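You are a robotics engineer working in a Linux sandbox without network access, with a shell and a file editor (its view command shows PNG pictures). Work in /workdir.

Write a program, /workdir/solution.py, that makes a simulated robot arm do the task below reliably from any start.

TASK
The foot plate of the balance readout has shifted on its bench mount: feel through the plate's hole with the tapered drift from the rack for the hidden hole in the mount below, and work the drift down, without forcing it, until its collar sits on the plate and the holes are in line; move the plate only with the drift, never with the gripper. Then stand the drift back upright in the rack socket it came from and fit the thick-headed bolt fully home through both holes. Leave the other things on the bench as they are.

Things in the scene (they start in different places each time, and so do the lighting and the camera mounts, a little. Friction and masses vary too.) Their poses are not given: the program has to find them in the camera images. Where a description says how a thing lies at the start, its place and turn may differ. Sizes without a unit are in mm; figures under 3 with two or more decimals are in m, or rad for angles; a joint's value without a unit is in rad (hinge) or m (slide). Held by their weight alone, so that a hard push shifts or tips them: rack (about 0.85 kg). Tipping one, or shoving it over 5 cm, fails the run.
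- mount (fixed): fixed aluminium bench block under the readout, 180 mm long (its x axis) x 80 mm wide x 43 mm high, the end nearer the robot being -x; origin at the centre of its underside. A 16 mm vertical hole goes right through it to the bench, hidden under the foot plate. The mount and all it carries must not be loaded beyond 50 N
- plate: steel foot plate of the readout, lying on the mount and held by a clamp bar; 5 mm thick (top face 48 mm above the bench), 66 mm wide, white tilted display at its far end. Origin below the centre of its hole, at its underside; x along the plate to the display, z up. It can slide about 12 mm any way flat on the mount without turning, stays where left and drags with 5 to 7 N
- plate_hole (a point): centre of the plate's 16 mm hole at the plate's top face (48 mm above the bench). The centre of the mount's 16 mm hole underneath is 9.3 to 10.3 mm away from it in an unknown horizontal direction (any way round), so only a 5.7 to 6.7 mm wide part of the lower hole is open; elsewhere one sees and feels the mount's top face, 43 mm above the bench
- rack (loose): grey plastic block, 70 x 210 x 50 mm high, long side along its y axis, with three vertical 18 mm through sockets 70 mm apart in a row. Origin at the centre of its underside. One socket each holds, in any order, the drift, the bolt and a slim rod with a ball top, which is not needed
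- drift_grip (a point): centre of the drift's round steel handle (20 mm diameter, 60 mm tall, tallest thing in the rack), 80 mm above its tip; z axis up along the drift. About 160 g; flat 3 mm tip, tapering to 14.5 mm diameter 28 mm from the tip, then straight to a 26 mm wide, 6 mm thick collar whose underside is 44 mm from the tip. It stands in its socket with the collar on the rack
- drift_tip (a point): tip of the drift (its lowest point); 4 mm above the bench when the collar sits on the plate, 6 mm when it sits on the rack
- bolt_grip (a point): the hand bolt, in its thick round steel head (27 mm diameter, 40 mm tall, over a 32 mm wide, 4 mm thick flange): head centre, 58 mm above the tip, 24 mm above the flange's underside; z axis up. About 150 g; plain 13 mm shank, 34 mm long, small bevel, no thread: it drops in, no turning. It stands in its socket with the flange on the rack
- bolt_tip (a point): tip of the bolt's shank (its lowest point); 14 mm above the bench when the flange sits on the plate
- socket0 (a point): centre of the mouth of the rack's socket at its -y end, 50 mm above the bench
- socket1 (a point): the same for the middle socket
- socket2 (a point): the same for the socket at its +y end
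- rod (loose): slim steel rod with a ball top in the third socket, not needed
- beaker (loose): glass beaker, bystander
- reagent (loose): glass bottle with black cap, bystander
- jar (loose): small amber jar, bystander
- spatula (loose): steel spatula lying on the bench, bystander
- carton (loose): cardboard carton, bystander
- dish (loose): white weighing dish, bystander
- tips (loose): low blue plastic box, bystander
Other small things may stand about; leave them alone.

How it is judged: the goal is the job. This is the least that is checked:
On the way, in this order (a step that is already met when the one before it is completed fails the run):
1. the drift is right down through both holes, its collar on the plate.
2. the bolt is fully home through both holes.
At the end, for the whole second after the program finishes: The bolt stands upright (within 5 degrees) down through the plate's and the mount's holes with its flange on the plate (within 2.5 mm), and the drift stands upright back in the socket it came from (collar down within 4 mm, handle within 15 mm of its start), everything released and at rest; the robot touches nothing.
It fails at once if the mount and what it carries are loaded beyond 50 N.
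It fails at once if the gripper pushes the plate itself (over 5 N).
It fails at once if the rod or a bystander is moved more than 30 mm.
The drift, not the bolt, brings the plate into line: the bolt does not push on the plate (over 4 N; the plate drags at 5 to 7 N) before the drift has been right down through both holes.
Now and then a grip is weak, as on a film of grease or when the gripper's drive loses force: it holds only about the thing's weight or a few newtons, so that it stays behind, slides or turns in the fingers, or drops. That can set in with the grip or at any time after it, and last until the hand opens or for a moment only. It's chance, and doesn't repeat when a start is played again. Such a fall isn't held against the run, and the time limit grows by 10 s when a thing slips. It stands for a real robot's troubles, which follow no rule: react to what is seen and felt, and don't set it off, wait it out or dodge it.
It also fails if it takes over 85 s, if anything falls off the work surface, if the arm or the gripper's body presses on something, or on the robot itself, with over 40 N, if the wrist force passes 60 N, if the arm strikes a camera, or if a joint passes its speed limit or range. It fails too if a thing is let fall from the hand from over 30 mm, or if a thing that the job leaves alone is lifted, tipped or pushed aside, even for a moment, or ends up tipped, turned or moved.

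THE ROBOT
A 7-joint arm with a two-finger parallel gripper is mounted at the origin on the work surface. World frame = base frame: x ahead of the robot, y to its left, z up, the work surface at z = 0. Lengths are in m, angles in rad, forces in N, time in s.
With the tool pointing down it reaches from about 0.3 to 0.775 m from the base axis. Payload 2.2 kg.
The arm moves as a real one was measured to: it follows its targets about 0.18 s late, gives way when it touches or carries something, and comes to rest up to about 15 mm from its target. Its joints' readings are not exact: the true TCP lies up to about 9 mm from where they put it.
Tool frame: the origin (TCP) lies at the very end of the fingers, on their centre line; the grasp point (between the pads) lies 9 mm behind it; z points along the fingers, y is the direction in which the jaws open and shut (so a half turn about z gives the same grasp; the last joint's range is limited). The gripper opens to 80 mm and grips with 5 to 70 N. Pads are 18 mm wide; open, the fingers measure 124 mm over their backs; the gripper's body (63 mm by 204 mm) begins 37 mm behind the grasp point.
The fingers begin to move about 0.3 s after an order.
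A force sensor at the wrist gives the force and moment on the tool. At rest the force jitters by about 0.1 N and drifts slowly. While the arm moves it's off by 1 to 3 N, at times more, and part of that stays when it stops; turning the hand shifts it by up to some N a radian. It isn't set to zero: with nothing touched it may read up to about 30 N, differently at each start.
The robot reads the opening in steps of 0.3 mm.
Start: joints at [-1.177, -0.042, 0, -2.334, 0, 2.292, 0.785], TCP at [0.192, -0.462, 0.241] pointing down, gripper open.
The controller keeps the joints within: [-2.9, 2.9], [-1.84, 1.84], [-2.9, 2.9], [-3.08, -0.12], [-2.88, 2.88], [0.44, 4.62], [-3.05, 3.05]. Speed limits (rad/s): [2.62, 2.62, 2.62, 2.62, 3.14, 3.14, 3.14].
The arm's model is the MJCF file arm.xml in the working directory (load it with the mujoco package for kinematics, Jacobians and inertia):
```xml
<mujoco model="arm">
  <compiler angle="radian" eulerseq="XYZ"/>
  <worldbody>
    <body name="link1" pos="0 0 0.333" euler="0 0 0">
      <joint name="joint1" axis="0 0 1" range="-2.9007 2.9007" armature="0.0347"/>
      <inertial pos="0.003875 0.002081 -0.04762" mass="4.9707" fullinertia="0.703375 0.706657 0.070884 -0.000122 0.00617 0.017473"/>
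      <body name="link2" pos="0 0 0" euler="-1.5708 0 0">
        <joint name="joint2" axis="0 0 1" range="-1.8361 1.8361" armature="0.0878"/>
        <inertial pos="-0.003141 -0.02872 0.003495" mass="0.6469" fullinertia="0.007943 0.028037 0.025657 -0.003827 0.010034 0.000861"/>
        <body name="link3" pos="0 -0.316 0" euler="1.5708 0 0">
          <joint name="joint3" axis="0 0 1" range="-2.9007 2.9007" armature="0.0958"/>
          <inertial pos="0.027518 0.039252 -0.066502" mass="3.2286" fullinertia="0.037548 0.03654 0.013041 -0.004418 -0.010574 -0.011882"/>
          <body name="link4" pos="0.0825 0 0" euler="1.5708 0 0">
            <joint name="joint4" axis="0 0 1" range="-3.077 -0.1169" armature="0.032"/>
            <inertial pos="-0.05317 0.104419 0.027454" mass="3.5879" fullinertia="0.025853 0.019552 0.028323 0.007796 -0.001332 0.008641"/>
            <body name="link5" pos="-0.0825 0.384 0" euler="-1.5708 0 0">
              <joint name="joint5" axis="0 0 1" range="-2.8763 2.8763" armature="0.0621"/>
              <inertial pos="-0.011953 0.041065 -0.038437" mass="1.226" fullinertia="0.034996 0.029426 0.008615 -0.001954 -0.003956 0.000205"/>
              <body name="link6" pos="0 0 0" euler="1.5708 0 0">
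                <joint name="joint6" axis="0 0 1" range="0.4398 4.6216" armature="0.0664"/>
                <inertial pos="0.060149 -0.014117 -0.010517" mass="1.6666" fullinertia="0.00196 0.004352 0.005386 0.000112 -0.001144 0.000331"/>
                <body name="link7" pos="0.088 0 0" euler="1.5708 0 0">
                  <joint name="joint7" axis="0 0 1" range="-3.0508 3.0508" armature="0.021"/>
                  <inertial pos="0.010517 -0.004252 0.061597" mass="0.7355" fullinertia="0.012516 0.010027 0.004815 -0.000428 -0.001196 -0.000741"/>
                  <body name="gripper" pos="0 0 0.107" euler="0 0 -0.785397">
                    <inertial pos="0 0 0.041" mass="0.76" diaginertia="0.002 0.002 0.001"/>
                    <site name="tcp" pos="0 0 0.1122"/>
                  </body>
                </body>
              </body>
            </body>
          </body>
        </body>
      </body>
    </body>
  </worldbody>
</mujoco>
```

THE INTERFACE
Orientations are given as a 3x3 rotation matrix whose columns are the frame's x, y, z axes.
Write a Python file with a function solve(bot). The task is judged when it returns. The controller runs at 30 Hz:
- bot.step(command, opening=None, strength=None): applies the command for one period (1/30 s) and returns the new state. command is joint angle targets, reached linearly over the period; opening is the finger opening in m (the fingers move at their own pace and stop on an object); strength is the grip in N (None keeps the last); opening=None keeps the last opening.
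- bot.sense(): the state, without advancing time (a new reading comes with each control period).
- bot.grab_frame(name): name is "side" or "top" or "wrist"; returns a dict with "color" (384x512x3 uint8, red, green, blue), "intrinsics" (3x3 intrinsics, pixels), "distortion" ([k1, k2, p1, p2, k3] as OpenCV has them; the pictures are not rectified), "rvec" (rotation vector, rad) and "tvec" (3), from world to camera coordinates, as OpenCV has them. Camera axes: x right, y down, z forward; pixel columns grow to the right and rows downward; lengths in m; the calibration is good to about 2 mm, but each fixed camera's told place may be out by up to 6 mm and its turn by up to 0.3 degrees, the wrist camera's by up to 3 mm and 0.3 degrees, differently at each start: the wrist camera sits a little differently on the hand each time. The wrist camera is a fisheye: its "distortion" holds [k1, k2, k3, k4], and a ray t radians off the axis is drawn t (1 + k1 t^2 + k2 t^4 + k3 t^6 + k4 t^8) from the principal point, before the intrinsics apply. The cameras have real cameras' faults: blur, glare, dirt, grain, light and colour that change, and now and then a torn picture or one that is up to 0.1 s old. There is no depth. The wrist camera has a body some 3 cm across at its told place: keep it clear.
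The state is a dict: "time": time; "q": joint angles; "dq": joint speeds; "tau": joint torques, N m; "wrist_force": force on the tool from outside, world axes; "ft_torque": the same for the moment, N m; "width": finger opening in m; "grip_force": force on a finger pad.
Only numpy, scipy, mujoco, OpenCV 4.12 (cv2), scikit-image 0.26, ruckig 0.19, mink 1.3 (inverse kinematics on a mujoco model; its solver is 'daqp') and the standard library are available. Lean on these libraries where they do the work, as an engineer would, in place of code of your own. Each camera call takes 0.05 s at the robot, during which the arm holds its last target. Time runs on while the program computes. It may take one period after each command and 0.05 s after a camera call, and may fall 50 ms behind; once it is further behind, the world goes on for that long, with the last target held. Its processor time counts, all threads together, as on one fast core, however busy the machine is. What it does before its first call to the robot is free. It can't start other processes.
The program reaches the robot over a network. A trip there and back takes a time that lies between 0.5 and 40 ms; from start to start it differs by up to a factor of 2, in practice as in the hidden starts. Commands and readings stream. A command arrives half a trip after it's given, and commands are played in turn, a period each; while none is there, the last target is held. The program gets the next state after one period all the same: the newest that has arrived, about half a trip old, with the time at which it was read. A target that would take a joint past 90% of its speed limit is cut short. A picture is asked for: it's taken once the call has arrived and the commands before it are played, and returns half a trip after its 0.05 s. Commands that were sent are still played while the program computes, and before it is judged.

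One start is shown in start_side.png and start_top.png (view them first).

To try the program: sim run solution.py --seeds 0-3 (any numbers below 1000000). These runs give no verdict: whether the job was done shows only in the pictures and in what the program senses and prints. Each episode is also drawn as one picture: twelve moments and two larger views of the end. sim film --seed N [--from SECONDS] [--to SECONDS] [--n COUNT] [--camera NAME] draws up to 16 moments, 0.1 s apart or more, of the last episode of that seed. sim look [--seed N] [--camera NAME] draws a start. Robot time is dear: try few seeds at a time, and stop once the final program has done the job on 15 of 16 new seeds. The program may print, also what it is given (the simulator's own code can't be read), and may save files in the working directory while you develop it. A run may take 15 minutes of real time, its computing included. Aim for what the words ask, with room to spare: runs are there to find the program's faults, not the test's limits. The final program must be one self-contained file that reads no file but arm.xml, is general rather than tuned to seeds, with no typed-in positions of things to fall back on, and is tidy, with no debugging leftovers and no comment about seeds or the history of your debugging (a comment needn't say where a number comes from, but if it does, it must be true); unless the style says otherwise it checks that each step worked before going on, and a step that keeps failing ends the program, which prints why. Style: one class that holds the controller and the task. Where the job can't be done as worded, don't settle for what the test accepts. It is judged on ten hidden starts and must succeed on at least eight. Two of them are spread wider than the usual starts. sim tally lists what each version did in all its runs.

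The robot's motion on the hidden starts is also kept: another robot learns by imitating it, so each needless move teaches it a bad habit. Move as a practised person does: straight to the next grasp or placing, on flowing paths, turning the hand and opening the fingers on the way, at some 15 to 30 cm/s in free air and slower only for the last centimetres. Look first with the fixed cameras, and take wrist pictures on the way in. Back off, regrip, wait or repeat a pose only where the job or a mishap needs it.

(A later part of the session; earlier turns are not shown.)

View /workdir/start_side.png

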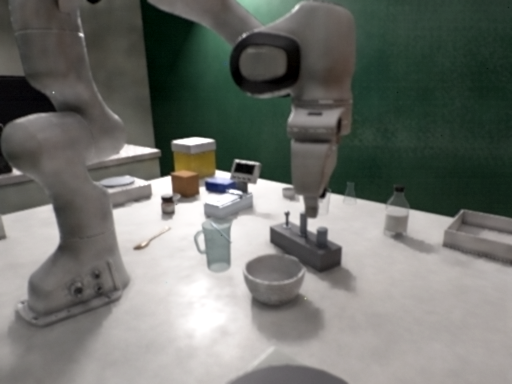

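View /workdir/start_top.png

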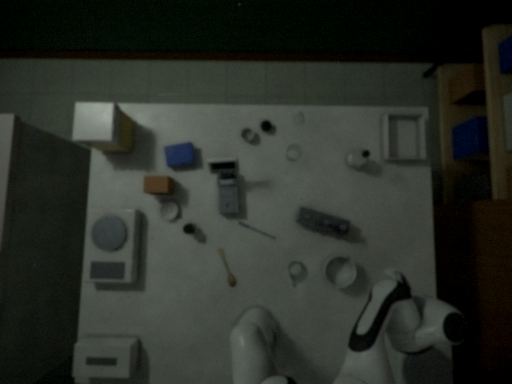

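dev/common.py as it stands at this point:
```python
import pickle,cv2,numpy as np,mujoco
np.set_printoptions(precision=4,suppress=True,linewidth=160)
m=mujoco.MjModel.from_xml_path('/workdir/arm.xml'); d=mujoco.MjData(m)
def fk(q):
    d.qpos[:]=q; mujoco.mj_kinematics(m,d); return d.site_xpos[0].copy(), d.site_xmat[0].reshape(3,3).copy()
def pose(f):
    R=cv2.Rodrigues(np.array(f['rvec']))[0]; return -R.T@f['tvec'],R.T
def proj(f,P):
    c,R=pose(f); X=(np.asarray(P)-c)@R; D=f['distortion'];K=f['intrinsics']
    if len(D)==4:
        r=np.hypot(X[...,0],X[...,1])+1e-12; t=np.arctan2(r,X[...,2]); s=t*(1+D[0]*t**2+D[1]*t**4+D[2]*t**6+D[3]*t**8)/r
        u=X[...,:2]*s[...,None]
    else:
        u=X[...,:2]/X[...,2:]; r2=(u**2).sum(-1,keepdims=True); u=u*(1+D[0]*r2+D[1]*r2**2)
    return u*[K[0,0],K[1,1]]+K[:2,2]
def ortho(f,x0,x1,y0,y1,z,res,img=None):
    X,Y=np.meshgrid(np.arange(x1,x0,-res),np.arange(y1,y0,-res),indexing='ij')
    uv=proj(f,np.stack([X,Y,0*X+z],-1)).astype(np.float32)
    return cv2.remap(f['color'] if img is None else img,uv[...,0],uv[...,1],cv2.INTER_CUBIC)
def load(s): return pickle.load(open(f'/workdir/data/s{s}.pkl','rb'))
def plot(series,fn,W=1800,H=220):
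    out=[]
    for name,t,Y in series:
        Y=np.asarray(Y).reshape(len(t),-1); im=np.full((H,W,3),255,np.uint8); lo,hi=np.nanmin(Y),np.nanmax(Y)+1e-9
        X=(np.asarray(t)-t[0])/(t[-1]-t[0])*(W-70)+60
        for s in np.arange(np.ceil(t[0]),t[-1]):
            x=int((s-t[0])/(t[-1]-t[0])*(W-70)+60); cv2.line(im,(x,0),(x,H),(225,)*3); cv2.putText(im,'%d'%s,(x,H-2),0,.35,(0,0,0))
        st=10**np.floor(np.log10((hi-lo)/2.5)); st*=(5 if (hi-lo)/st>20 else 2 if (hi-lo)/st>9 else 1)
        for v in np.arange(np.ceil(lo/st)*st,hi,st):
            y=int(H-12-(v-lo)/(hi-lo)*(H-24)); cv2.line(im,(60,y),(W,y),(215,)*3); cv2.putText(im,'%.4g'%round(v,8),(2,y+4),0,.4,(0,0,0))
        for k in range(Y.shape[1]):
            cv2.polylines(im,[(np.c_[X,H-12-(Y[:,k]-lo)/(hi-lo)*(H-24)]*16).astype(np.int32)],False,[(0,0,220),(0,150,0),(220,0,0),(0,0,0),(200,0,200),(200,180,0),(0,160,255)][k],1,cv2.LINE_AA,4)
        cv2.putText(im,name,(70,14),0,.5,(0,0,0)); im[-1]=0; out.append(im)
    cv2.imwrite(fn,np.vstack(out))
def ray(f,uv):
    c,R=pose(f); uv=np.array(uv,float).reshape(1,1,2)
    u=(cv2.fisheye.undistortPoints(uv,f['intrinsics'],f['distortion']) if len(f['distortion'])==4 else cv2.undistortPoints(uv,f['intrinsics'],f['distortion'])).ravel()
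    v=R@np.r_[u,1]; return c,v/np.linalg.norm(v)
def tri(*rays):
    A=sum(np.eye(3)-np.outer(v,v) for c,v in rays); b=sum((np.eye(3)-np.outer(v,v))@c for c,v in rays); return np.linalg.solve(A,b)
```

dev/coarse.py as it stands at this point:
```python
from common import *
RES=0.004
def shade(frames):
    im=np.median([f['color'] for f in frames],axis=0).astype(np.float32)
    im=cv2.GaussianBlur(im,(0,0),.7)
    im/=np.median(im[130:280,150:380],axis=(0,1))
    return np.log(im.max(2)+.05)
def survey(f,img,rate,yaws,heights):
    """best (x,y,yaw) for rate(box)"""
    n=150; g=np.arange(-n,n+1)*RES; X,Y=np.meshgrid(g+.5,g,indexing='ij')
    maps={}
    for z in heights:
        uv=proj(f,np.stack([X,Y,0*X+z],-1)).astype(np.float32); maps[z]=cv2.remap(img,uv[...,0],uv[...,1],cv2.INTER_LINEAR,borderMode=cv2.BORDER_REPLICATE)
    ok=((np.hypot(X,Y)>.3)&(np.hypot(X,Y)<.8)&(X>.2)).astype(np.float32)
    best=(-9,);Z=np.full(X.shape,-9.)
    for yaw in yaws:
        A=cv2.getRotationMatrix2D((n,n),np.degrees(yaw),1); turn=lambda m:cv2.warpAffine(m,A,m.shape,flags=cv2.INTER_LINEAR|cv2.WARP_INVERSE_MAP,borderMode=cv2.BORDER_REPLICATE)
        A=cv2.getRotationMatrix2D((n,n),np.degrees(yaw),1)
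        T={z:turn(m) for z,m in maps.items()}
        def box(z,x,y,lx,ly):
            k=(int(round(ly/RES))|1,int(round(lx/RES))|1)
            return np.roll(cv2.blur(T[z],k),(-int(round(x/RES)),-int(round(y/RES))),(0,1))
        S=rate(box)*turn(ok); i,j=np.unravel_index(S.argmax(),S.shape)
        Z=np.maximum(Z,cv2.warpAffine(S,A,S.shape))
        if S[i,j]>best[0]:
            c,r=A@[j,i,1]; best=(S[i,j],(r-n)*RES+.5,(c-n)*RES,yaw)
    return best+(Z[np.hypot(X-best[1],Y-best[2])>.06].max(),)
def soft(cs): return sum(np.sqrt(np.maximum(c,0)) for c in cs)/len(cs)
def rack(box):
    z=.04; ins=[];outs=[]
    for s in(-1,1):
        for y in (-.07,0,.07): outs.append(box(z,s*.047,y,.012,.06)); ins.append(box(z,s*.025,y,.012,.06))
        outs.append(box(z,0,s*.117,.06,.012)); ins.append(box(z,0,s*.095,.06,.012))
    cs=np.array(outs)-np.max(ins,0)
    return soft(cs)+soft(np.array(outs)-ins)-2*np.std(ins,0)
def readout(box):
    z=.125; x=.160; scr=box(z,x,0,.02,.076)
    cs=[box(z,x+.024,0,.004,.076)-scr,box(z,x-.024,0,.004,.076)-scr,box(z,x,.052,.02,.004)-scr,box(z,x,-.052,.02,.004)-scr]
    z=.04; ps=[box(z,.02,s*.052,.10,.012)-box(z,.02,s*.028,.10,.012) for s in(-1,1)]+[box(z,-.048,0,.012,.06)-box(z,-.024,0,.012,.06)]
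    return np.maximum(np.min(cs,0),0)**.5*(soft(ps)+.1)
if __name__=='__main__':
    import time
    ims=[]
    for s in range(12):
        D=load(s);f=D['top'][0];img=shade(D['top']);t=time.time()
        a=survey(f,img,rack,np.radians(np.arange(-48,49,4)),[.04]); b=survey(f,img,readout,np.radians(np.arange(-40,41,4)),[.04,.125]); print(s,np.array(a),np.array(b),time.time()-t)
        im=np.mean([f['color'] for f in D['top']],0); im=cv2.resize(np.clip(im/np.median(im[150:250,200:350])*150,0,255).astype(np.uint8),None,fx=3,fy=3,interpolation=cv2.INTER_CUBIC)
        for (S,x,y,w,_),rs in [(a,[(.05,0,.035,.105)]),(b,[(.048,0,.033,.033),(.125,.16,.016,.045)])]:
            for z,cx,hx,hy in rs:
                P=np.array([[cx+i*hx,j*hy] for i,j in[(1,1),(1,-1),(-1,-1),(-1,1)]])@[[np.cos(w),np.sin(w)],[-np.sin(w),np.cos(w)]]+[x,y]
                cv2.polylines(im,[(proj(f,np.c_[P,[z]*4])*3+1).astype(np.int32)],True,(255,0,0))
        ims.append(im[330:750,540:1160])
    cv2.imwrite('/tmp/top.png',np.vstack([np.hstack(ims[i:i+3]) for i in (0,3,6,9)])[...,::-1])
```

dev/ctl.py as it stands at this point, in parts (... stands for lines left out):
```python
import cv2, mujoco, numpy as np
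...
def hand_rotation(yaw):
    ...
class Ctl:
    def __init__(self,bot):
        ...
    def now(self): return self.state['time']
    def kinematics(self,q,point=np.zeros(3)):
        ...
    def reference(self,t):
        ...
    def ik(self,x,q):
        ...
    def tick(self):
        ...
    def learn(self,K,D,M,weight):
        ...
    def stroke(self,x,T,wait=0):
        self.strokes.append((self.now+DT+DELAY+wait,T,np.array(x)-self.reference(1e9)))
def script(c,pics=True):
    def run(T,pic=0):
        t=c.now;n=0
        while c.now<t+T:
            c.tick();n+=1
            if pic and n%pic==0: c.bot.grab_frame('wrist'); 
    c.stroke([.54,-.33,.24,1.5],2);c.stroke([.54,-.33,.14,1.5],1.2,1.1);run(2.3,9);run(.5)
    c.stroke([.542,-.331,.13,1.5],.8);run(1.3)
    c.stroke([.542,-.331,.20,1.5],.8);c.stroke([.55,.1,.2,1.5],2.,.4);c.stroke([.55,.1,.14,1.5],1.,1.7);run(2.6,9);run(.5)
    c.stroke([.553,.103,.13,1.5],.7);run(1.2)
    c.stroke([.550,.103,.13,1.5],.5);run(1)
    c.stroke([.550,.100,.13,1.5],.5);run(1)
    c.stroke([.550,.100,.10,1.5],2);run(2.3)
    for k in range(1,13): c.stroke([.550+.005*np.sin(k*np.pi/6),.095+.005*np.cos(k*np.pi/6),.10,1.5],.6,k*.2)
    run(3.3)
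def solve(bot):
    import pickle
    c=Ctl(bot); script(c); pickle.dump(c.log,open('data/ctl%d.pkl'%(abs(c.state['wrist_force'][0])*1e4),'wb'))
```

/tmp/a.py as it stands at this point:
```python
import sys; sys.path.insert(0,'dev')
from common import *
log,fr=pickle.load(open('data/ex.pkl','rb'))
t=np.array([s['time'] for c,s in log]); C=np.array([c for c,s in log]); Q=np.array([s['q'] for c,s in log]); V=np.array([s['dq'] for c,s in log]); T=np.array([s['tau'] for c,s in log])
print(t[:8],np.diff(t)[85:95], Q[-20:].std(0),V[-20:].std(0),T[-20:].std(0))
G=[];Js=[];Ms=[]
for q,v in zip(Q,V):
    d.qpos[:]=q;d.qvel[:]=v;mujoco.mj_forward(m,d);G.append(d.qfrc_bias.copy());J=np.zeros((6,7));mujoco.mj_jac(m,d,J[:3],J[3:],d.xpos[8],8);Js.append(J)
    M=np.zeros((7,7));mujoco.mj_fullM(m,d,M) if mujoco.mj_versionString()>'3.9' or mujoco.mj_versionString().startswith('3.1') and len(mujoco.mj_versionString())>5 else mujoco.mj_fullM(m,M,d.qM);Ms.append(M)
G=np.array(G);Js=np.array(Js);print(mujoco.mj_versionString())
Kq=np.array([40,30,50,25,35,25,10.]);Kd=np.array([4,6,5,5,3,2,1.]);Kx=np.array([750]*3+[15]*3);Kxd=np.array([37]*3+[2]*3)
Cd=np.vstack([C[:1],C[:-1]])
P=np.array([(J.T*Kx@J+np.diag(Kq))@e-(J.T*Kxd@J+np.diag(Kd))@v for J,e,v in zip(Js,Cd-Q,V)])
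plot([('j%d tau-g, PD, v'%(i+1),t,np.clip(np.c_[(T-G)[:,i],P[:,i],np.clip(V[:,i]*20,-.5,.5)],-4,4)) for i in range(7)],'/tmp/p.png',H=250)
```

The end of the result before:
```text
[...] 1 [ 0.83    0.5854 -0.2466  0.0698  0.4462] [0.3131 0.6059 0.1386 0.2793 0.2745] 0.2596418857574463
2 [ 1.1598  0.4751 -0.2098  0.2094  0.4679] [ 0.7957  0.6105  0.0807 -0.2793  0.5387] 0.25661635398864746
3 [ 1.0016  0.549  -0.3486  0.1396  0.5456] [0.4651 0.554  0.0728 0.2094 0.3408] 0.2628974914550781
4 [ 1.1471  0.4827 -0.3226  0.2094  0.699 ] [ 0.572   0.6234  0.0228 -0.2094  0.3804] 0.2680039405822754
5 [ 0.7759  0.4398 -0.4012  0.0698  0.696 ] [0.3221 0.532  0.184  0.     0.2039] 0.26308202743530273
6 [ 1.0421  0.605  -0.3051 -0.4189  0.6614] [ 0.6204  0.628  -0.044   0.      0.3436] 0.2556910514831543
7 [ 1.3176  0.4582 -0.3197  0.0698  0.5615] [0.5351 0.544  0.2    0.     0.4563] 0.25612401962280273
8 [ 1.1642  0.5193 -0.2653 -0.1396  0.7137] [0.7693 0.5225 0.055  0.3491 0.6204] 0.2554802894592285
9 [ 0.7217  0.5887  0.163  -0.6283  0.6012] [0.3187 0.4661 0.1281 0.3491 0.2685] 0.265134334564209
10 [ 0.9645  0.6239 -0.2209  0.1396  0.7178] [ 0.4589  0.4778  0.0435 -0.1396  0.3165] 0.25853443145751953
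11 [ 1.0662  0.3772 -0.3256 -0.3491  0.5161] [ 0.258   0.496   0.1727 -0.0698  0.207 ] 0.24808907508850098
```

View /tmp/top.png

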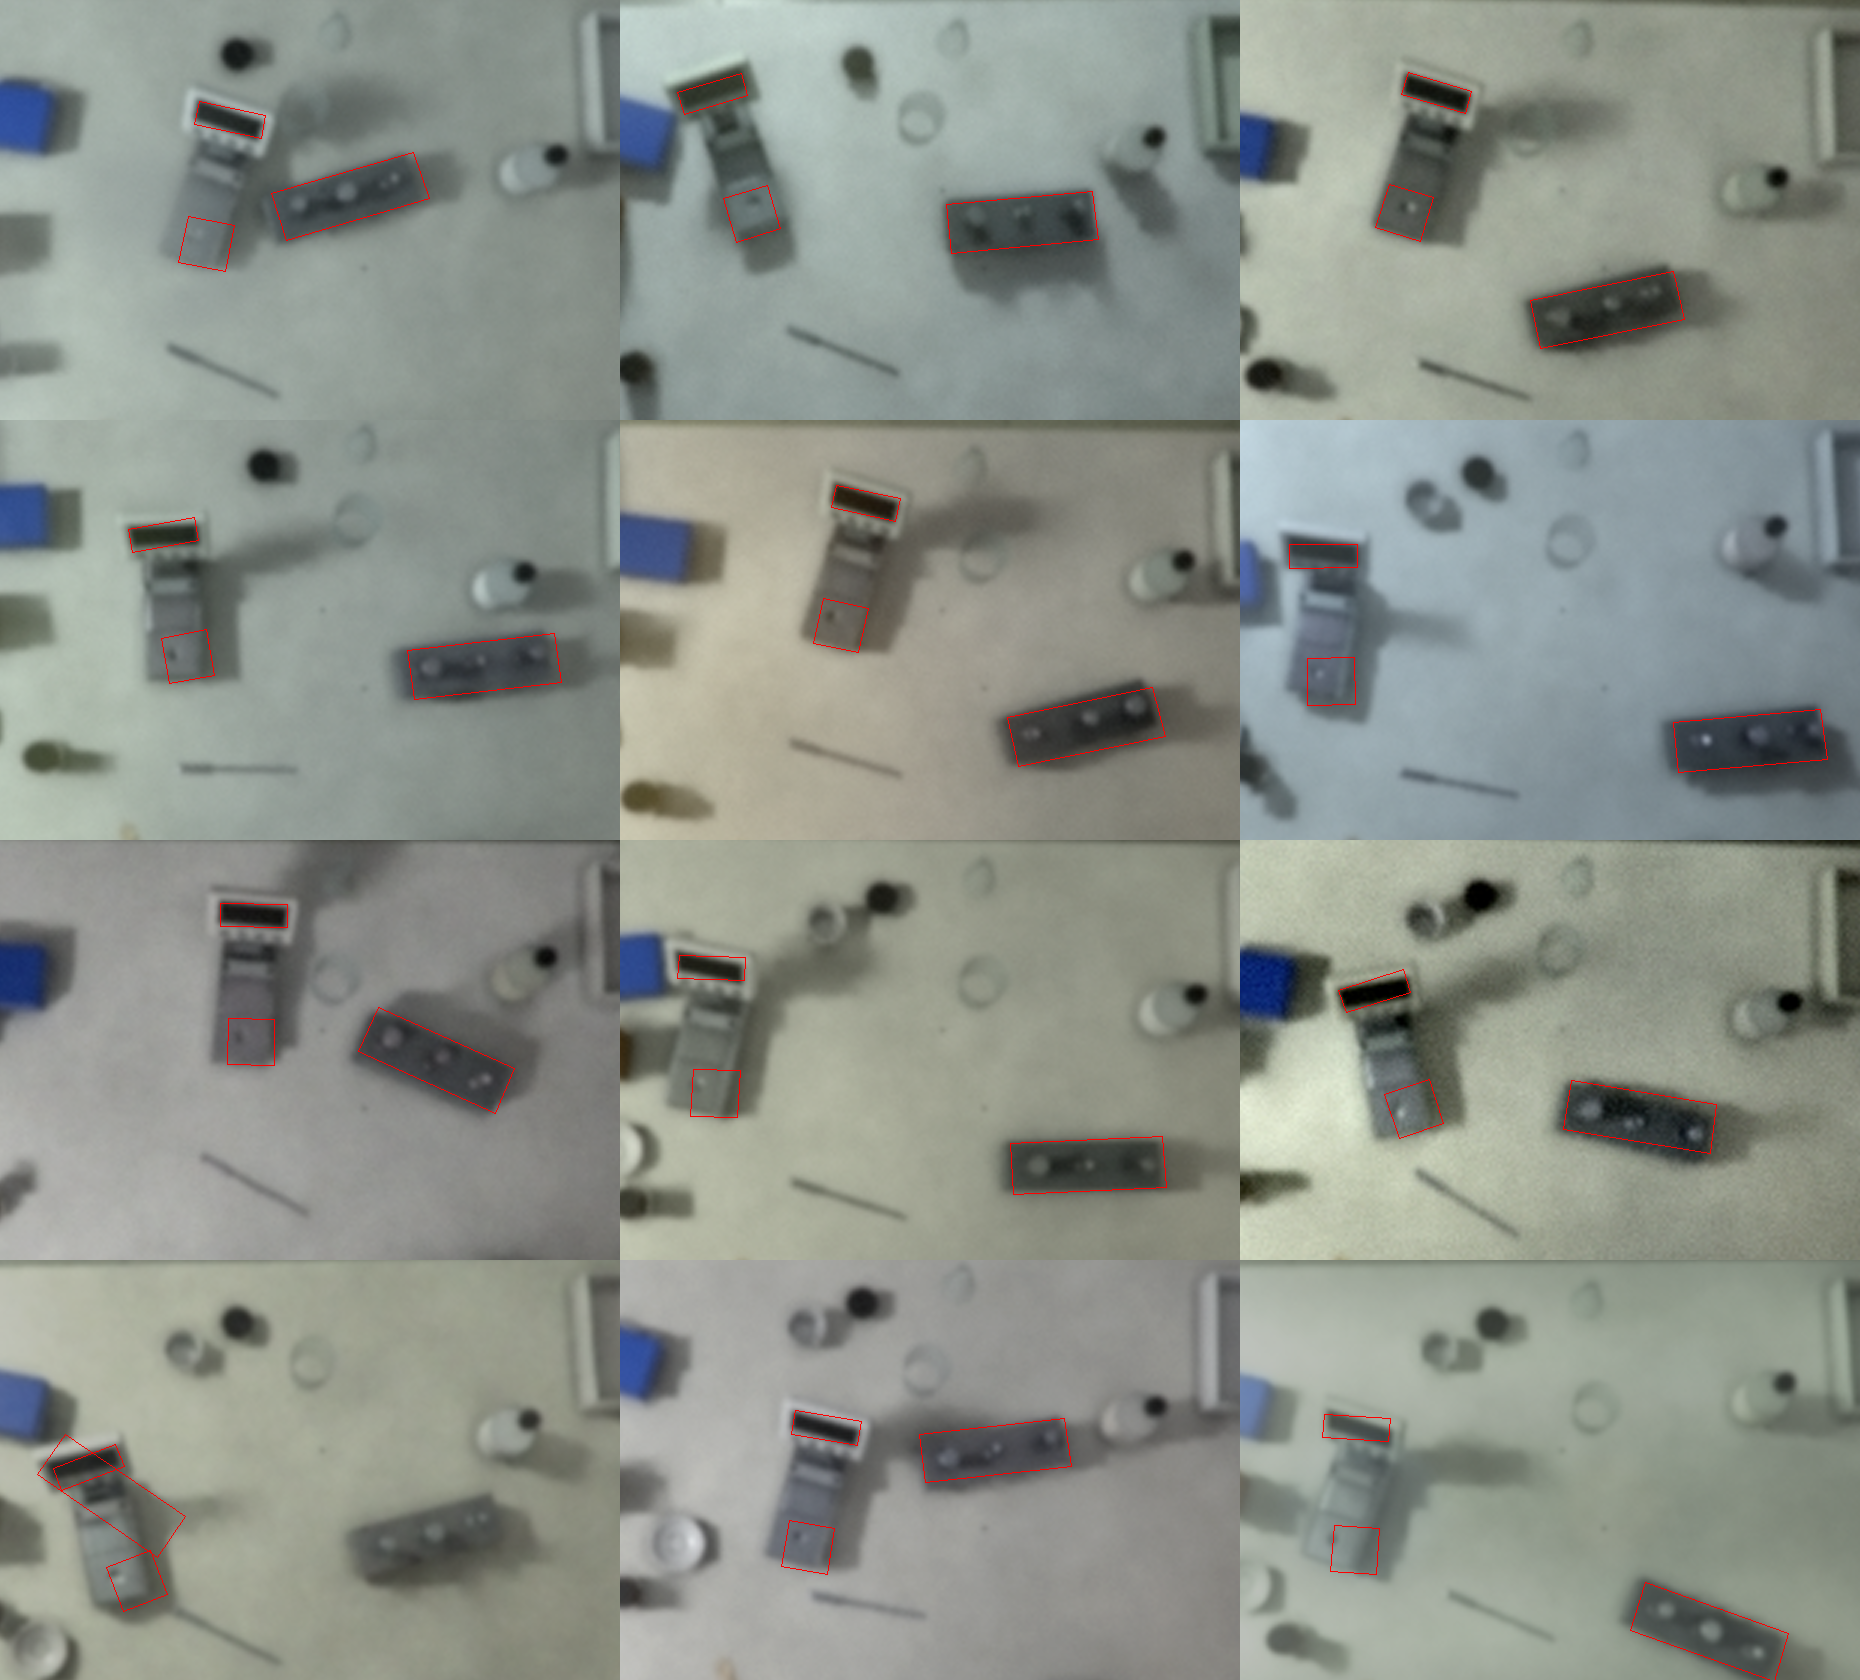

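```bash
cd /workdir; sed -i 's/return sum(np.sqrt(np.maximum(c,0)) for c in cs)/return sum(np.sign(c)*np.sqrt(np.abs(c)) for c in cs)/' dev/coarse.py; python dev/coarse.py | cut -c1-50
python - <<'E'
c=open('dev/common.py').read(); co=open('dev/coarse.py').read(); ct=open('dev/ctl.py').read()
s=c.replace('/workdir/arm','arm')+co[co.index('RES='):co.index("if __name__")]+ct[:ct.index('def script')]+'''
def solve(bot):
    tops=[bot.grab_frame('top') for _ in range(3)]; fr=[(bot.sense(),bot.grab_frame('wrist'),bot.sense())]; img=shade(tops)
    a=survey(tops[0],img,rack,np.radians(np.arange(-48,49,4)),[.04]); b=survey(tops[0],img,readout,np.radians(np.arange(-40,41,4)),[.04,.125])
    bot.step(bot.sense()['q']); c=Ctl(bot)
    def run(T,pic=0):
        t=c.now;n=0
        while c.now<t+T:
            c.tick();n+=1
            if pic and n%pic==0: fr.append((c.state,bot.grab_frame('wrist'),bot.sense()))
    Y=1.57+a[3]
    c.stroke([a[1],a[2],.24,Y],2.2);c.stroke([a[1],a[2],.165,Y],1.2,1.5);run(1.2);run(1.9,7)
    c.stroke([a[1],a[2],.21,Y],.8);c.stroke([b[1],b[2],.21,1.4],2.2,.2);c.stroke([b[1],b[2],.14,1.4],1.,1.9);run(1.2);run(2.2,5)
    x,y=b[1:3]
    c.stroke([x+.003,y,.14,1.4],.5);run(.8)
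    c.stroke([x,y-.003,.14,1.4],.5);run(.8)
    c.stroke([x,y-.003,.12,1.4],1.2);run(1.5,20)
    key='%06d'%(abs(tops[0]['tvec'][0])*1e8%1e6); print('KEY',key)
    pickle.dump(dict(top=tops,fr=fr,log=c.log,a=a,b=b),open(f'data/g{key}.pkl','wb'))
'''
open('dev/fly.py','w').write(s)
E
cat > dev/run.sh <<'E'
#!/bin/bash
# run.sh program seeds prefix
cd /workdir; sim run $1 --seeds $2 > /tmp/o; python - $3 <<'P'
import re,os,sys
t=open('/tmp/o').read(); print(re.sub(r' *KEY \d+\n','',t).replace('(forces smoothed over 0.04 s; joint_speed as a share of its limit)',''))
for blk in re.split(r'(?m)^(?=seed \d+:)',t):
    s=re.match(r'seed (\d+):',blk); k=re.search(r'KEY (\d+)',blk)
    if s and k: os.rename(f'data/g{k[1]}.pkl',f'data/{sys.argv[1]}{s[1]}.pkl')
P
E
chmod +x dev/run.sh; dev/run.sh dev/fly.py 0,1,8,11 f
cat > /tmp/a.py <<'E'
import sys; sys.path.insert(0,'dev')
from common import *
S=[];rows=[]
for s in (0,1,8,11):
    D=pickle.load(open(f'data/f{s}.pkl','rb')); L=D['log']; t=np.array([l[0] for l in L])
    S+=[('err',t,np.clip(np.array([l[1] for l in L])*1e3,-4,4))]; print(L[-1][4].T,len(D['fr']))
    rows.append(np.hstack([D['fr'][i][1]['color'] for i in (3,6,10,14)]))
    print([(round(a['time'],2),round(b['time']-a['time'],3),(1e3*(fk(a['q'])[1].T@(pose(f)[0]-fk(a['q'])[0]))).round(1),(1e3*(fk(b['q'])[1].T@(pose(f)[0]-fk(b['q'])[0]))).round(1)) for a,f,b in D['fr'][7:12]])
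plot(S,'/tmp/p.png'); cv2.imwrite('/tmp/w.png',np.vstack(rows)[...,::-1])
E
python /tmp/a.py
```

View /tmp/p.png

View /tmp/w.png

```text
0 [ 0.9852  0.6315 -0.1828  0.2793  0.5961] [ 0.41
1 [ 0.7635  0.5758 -0.2519  0.1396  0.3957] [0.313
2 [ 1.1598  0.4751 -0.2098  0.2094  0.4331] [ 0.79
3 [ 1.0016  0.549  -0.3486  0.1396  0.4422] [0.465
4 [ 1.1471  0.4827 -0.3226  0.2094  0.699 ] [ 0.57
5 [ 0.7124  0.4398 -0.4012  0.0698  0.6435] [0.322
6 [ 1.0421  0.605  -0.3051 -0.4189  0.6614] [ 0.62
7 [ 1.3176  0.4582 -0.3197  0.0698  0.5217] [0.535
8 [ 1.1642  0.5193 -0.2653 -0.1396  0.6535] [0.769
9 [ 0.7135  0.5881  0.161  -0.6981  0.5795] [0.318
10 [ 0.9645  0.6239 -0.2209  0.1396  0.7178] [ 0.4
11 [ 1.0662  0.3772 -0.3256 -0.3491  0.4248] [ 0.2
seed 0: ran (11.47 s, 0.31 s of it while the program computed)
  peaks : {'wrist_N': 1.98, 'joint_speed': 0.57}
  printed:
seed 1: ran (11.52 s, 0.35 s of it while the program computed)
  peaks : {'wrist_N': 1.53, 'joint_speed': 0.57}
  printed:
seed 8: ran (11.52 s, 0.33 s of it while the program computed)
  peaks : {'wrist_N': 1.49, 'joint_speed': 0.51}
  printed:
seed 11: ran (11.52 s, 0.34 s of it while the program computed)
  peaks : {'wrist_N': 1.97, 'joint_speed': 0.52}
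  printed:
seed 0 drawn, picture: /workdir/pics/film_19_0.png
seed 1 drawn, picture: /workdir/pics/film_19_1.png
seed 8 drawn, picture: /workdir/pics/film_19_8.png
seed 11 drawn, picture: /workdir/pics/film_19_11.png
4 run

[[-0.4886 -0.237   0.      0.1944  0.     -0.102  -0.0723]
 [ 0.8227  1.2073  0.9     1.0116  0.5     0.5788  0.51  ]] 19
[(5.02, 0.05, array([ 80.2,   0.8, -91.8]), array([ 71.5,   1.6, -91.7])), (5.23, 0.05, array([ 80.2,   0.8, -91.8]), array([ 72.7,   1.9, -91.9])), (5.45, 0.058, array([ 81.4,   0.5, -91.7]), array([ 73.7,   2.3, -91.8])), (5.67, 0.05, array([ 80.2,   0.8, -91.7]), array([ 76.8,   1.8, -92. ])), (5.89, 0.05, array([ 80.2,   0.8, -91.7]), array([ 79. ,   1.3, -95.1]))]
[[-0.632  -0.2917  0.      0.1577  0.     -0.1264 -0.0752]
 [ 0.8297  1.225   0.9     1.0112  0.5     0.5834  0.5119]] 19
[(5.07, 0.058, array([ 80.2,   0.8, -91.8]), array([ 60.9,  -1.4, -91.7])), (5.29, 0.05, array([ 80.2,   0.7, -91.7]), array([ 65.5,  -0.6, -91.5])), (5.51, 0.05, array([ 80.2,   0.8, -91.7]), array([ 66.8,   0.7, -92. ])), (5.72, 0.05, array([ 80.3,   0.8, -91.7]), array([ 72.9,   0.6, -91.9])), (5.94, 0.05, array([ 80.2,   0.7, -91.7]), array([ 77.8,   0.6, -95.3]))]
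[[-0.4662 -0.2234  0.      0.1437  0.     -0.1183 -0.0731]
 [ 0.7864  1.2023  0.9     1.0225  0.5     0.5831  0.5102]] 19
[(5.04, 0.05, array([ 80.2,   0.8, -91.7]), array([ 66.8,   2.7, -91.8])), (5.26, 0.05, array([ 80.2,   0.8, -91.7]), array([ 68.1,   2.4, -91.8])), (5.47, 0.058, array([ 82. ,   0.5, -91.7]), array([ 69.5,   2.4, -91.7])), (5.7, 0.05, array([ 80.2,   0.8, -91.7]), array([ 74.3,   1.6, -91.8])), (5.92, 0.05, array([ 80.2,   0.8, -91.8]), array([ 77.9,   0.5, -95.4]))]
[[-0.5185 -0.2274  0.      0.1207  0.     -0.1345 -0.081 ]
 [ 0.82    1.2053  0.9     1.0207  0.5     0.5815  0.5135]] 19
[(5.06, 0.05, array([ 80.2,   0.7, -91.7]), array([ 58.7,   2.5, -91.6])), (5.28, 0.058, array([ 80.2,   0.8, -91.7]), array([ 56.7,   0.6, -91.5])), (5.5, 0.05, array([ 80.2,   0.7, -91.7]), array([ 63. ,   1. , -91.9])), (5.72, 0.05, array([ 80.2,   0.8, -91.8]), array([ 70.1,   0.5, -91.8])), (5.93, 0.05, array([ 80.3,   0.7, -91.7]), array([ 77. ,   0.3, -95.3]))]
```

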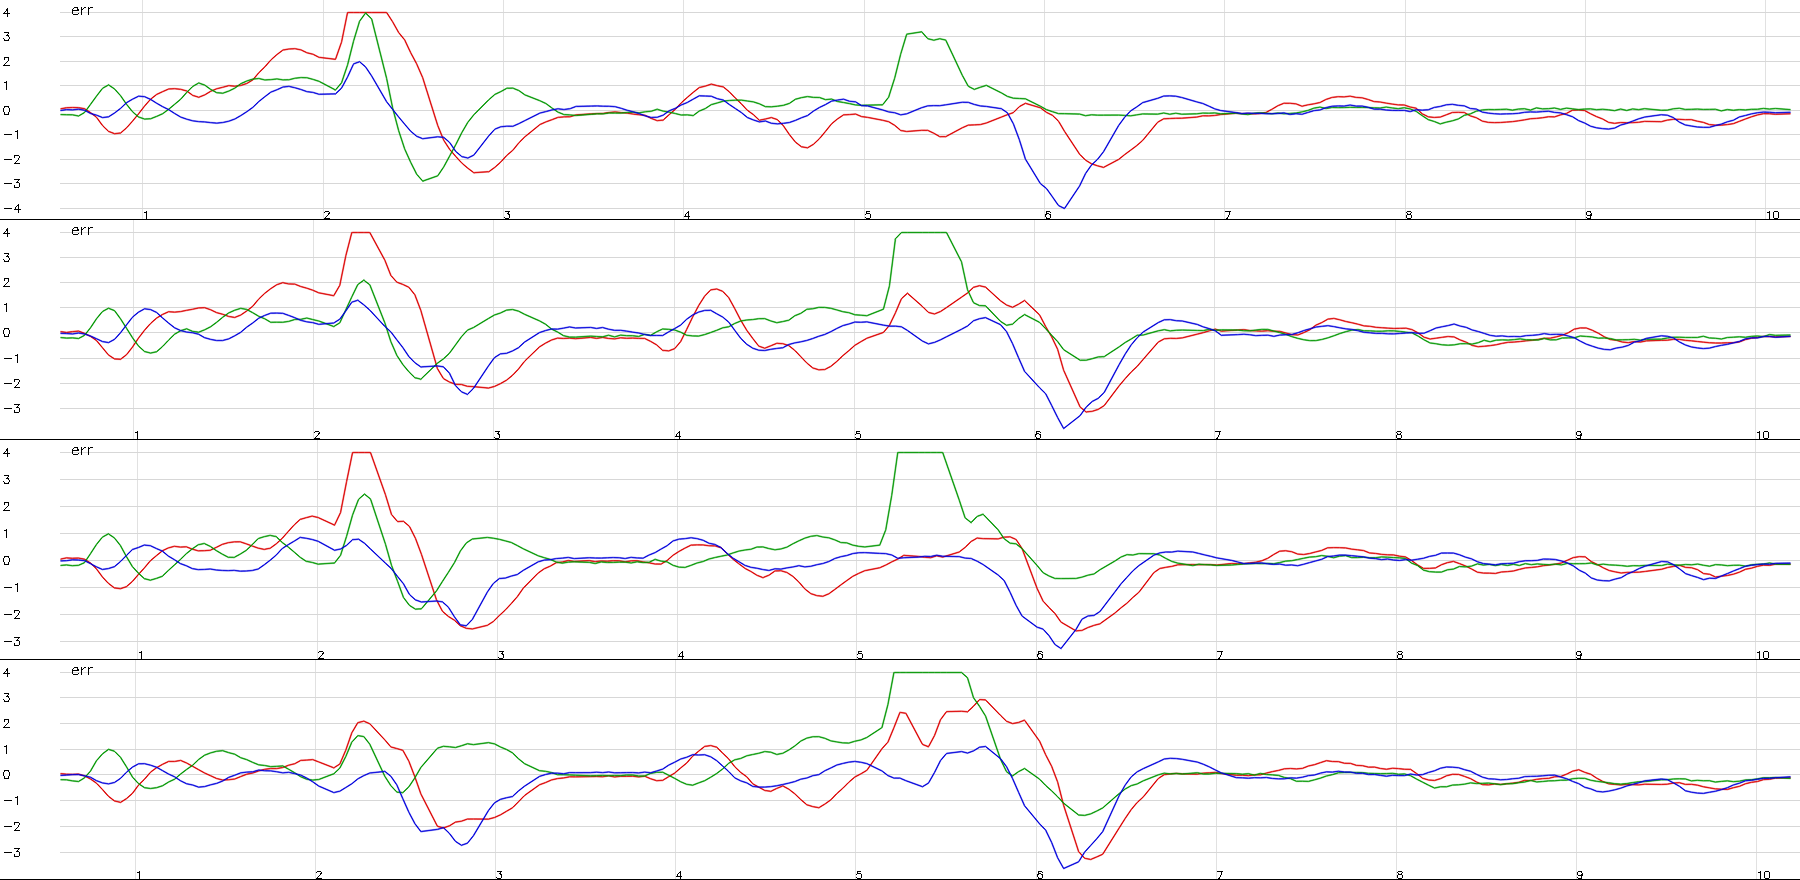

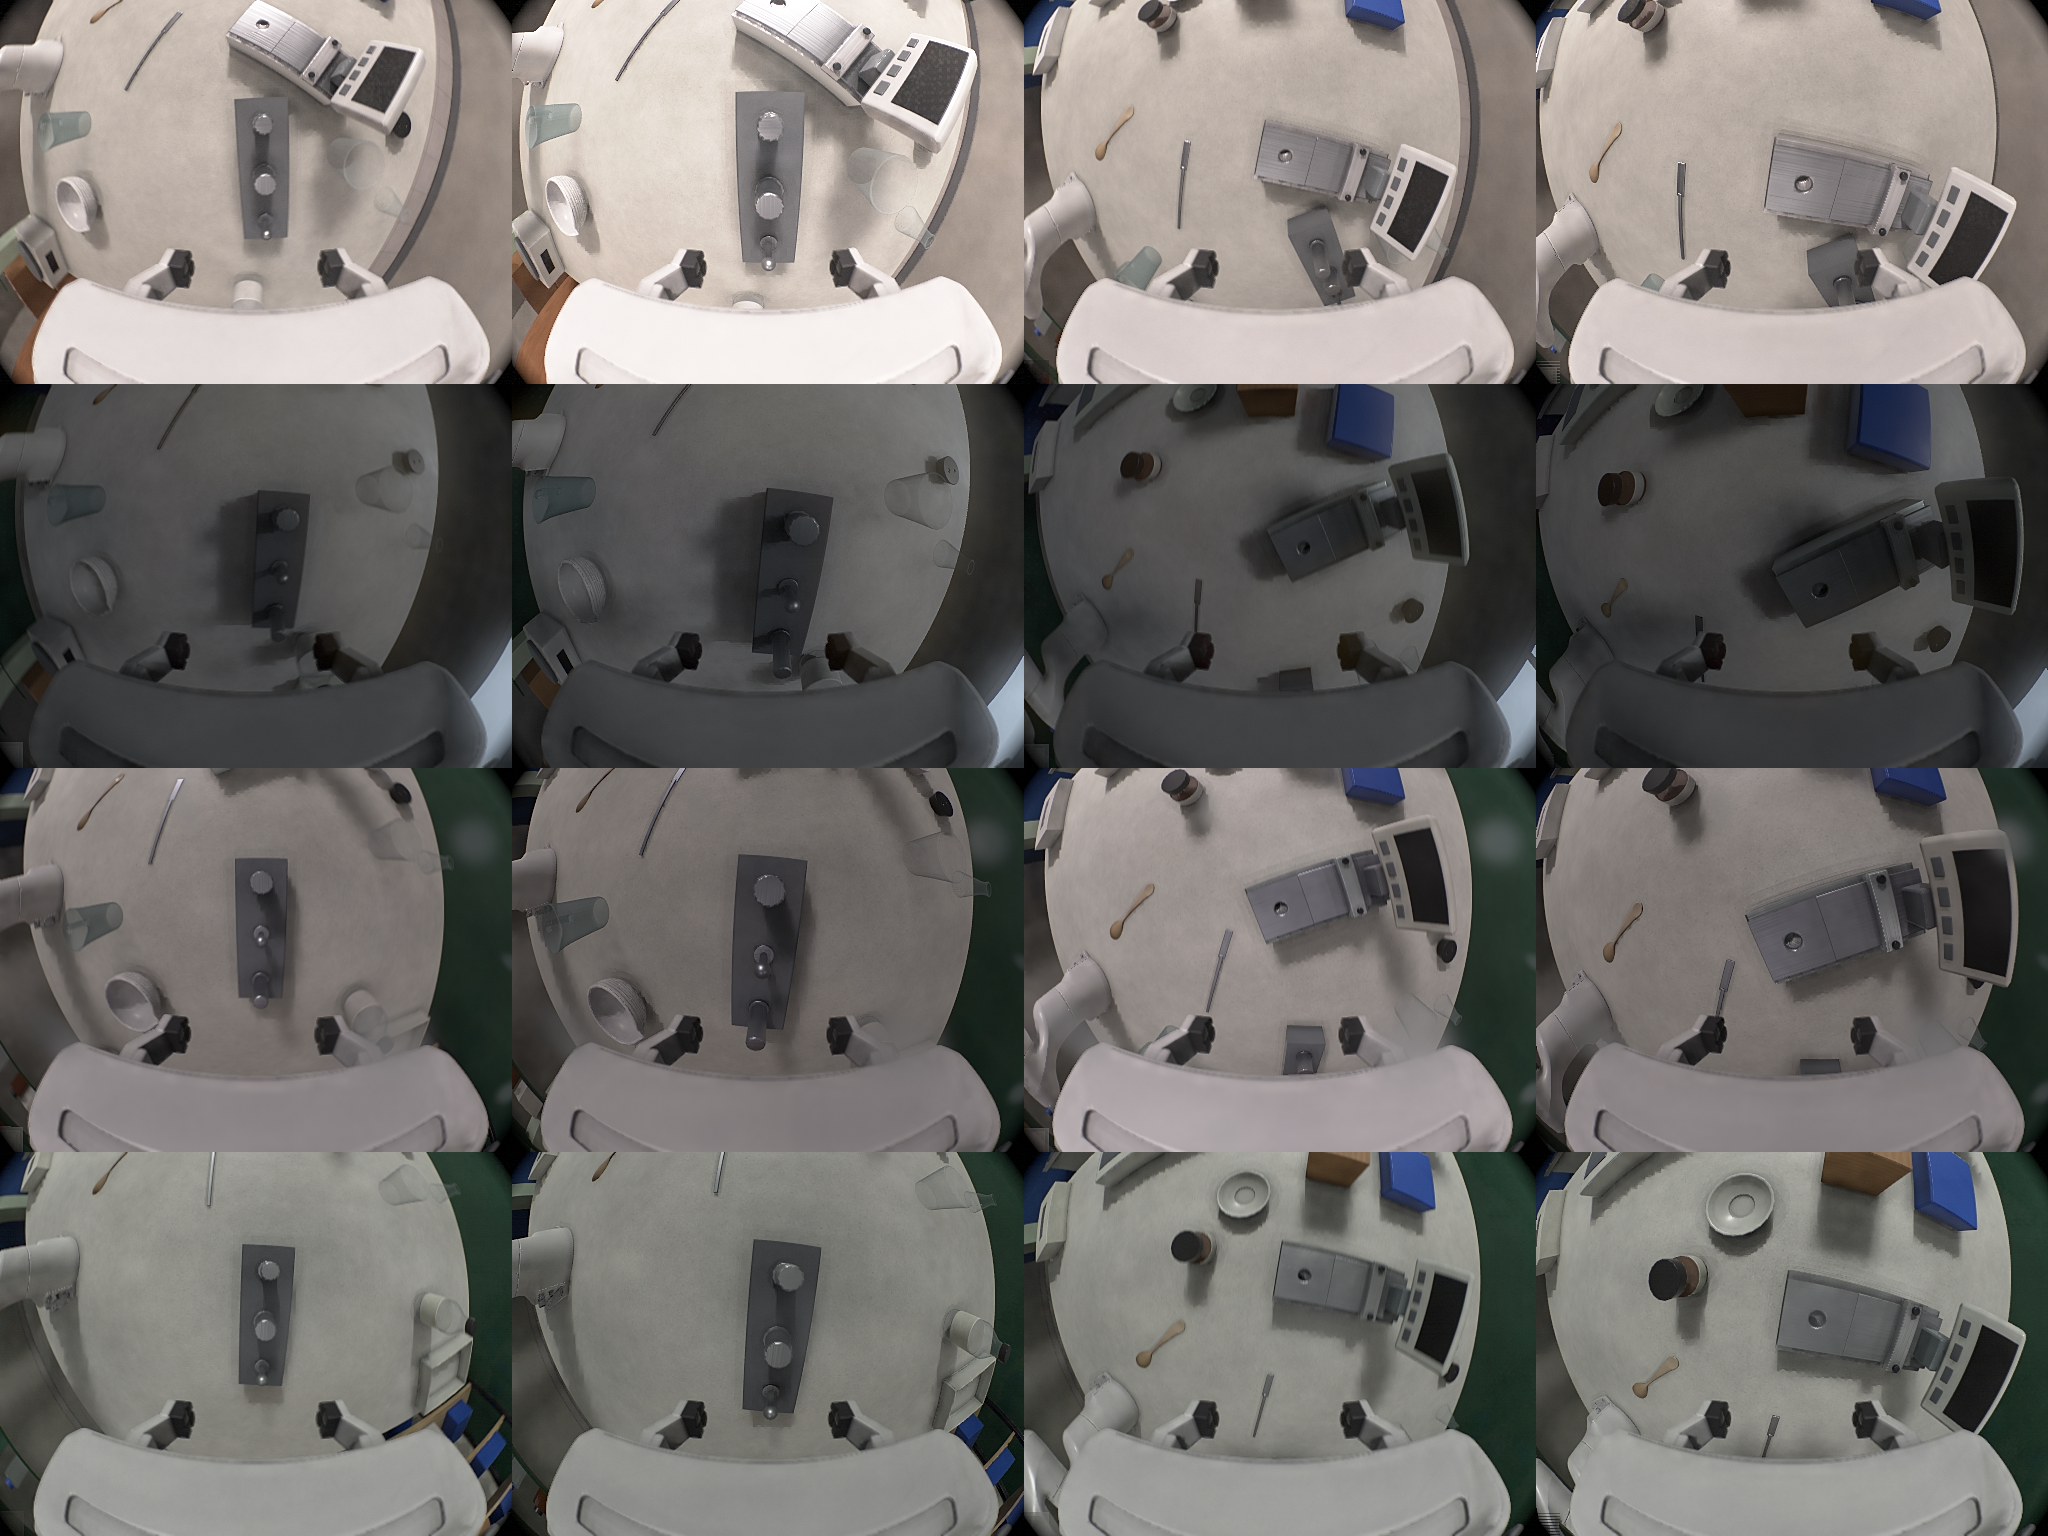

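```bash
cd /workdir; cat > /tmp/a.py <<'E'
import sys; sys.path.insert(0,'dev')
from common import *
def crop(f,P,h,w,k):
    u,v=proj(f,P); im=cv2.getRectSubPix(f['color'],(w,h),(float(int(u)),float(int(v)))).astype(float); im=np.clip(im/np.percentile(im,90)*220,0,255).astype(np.uint8); return cv2.resize(im,None,fx=k,fy=k,interpolation=cv2.INTER_CUBIC)
rows=[]
for s in (0,1,8,11):
    D=pickle.load(open(f'data/f{s}.pkl','rb')); a=D['a'];b=D['b']; F=[f for _,f,_ in D['fr']]
    rows.append(np.hstack([crop(F[0],[a[1],a[2],.06],120,80,4),crop(F[1],[a[1],a[2],.06],160,120,3),crop(F[6],[a[1],a[2]+.01,.06],240,100,2)]+[crop(F[i],[b[1],b[2]+.01,.05],60,50,8) for i in (8,9,14)]))
cv2.imwrite('/tmp/w.png',np.vstack(rows)[...,::-1])
E
python /tmp/a.py
```

View /tmp/w.png

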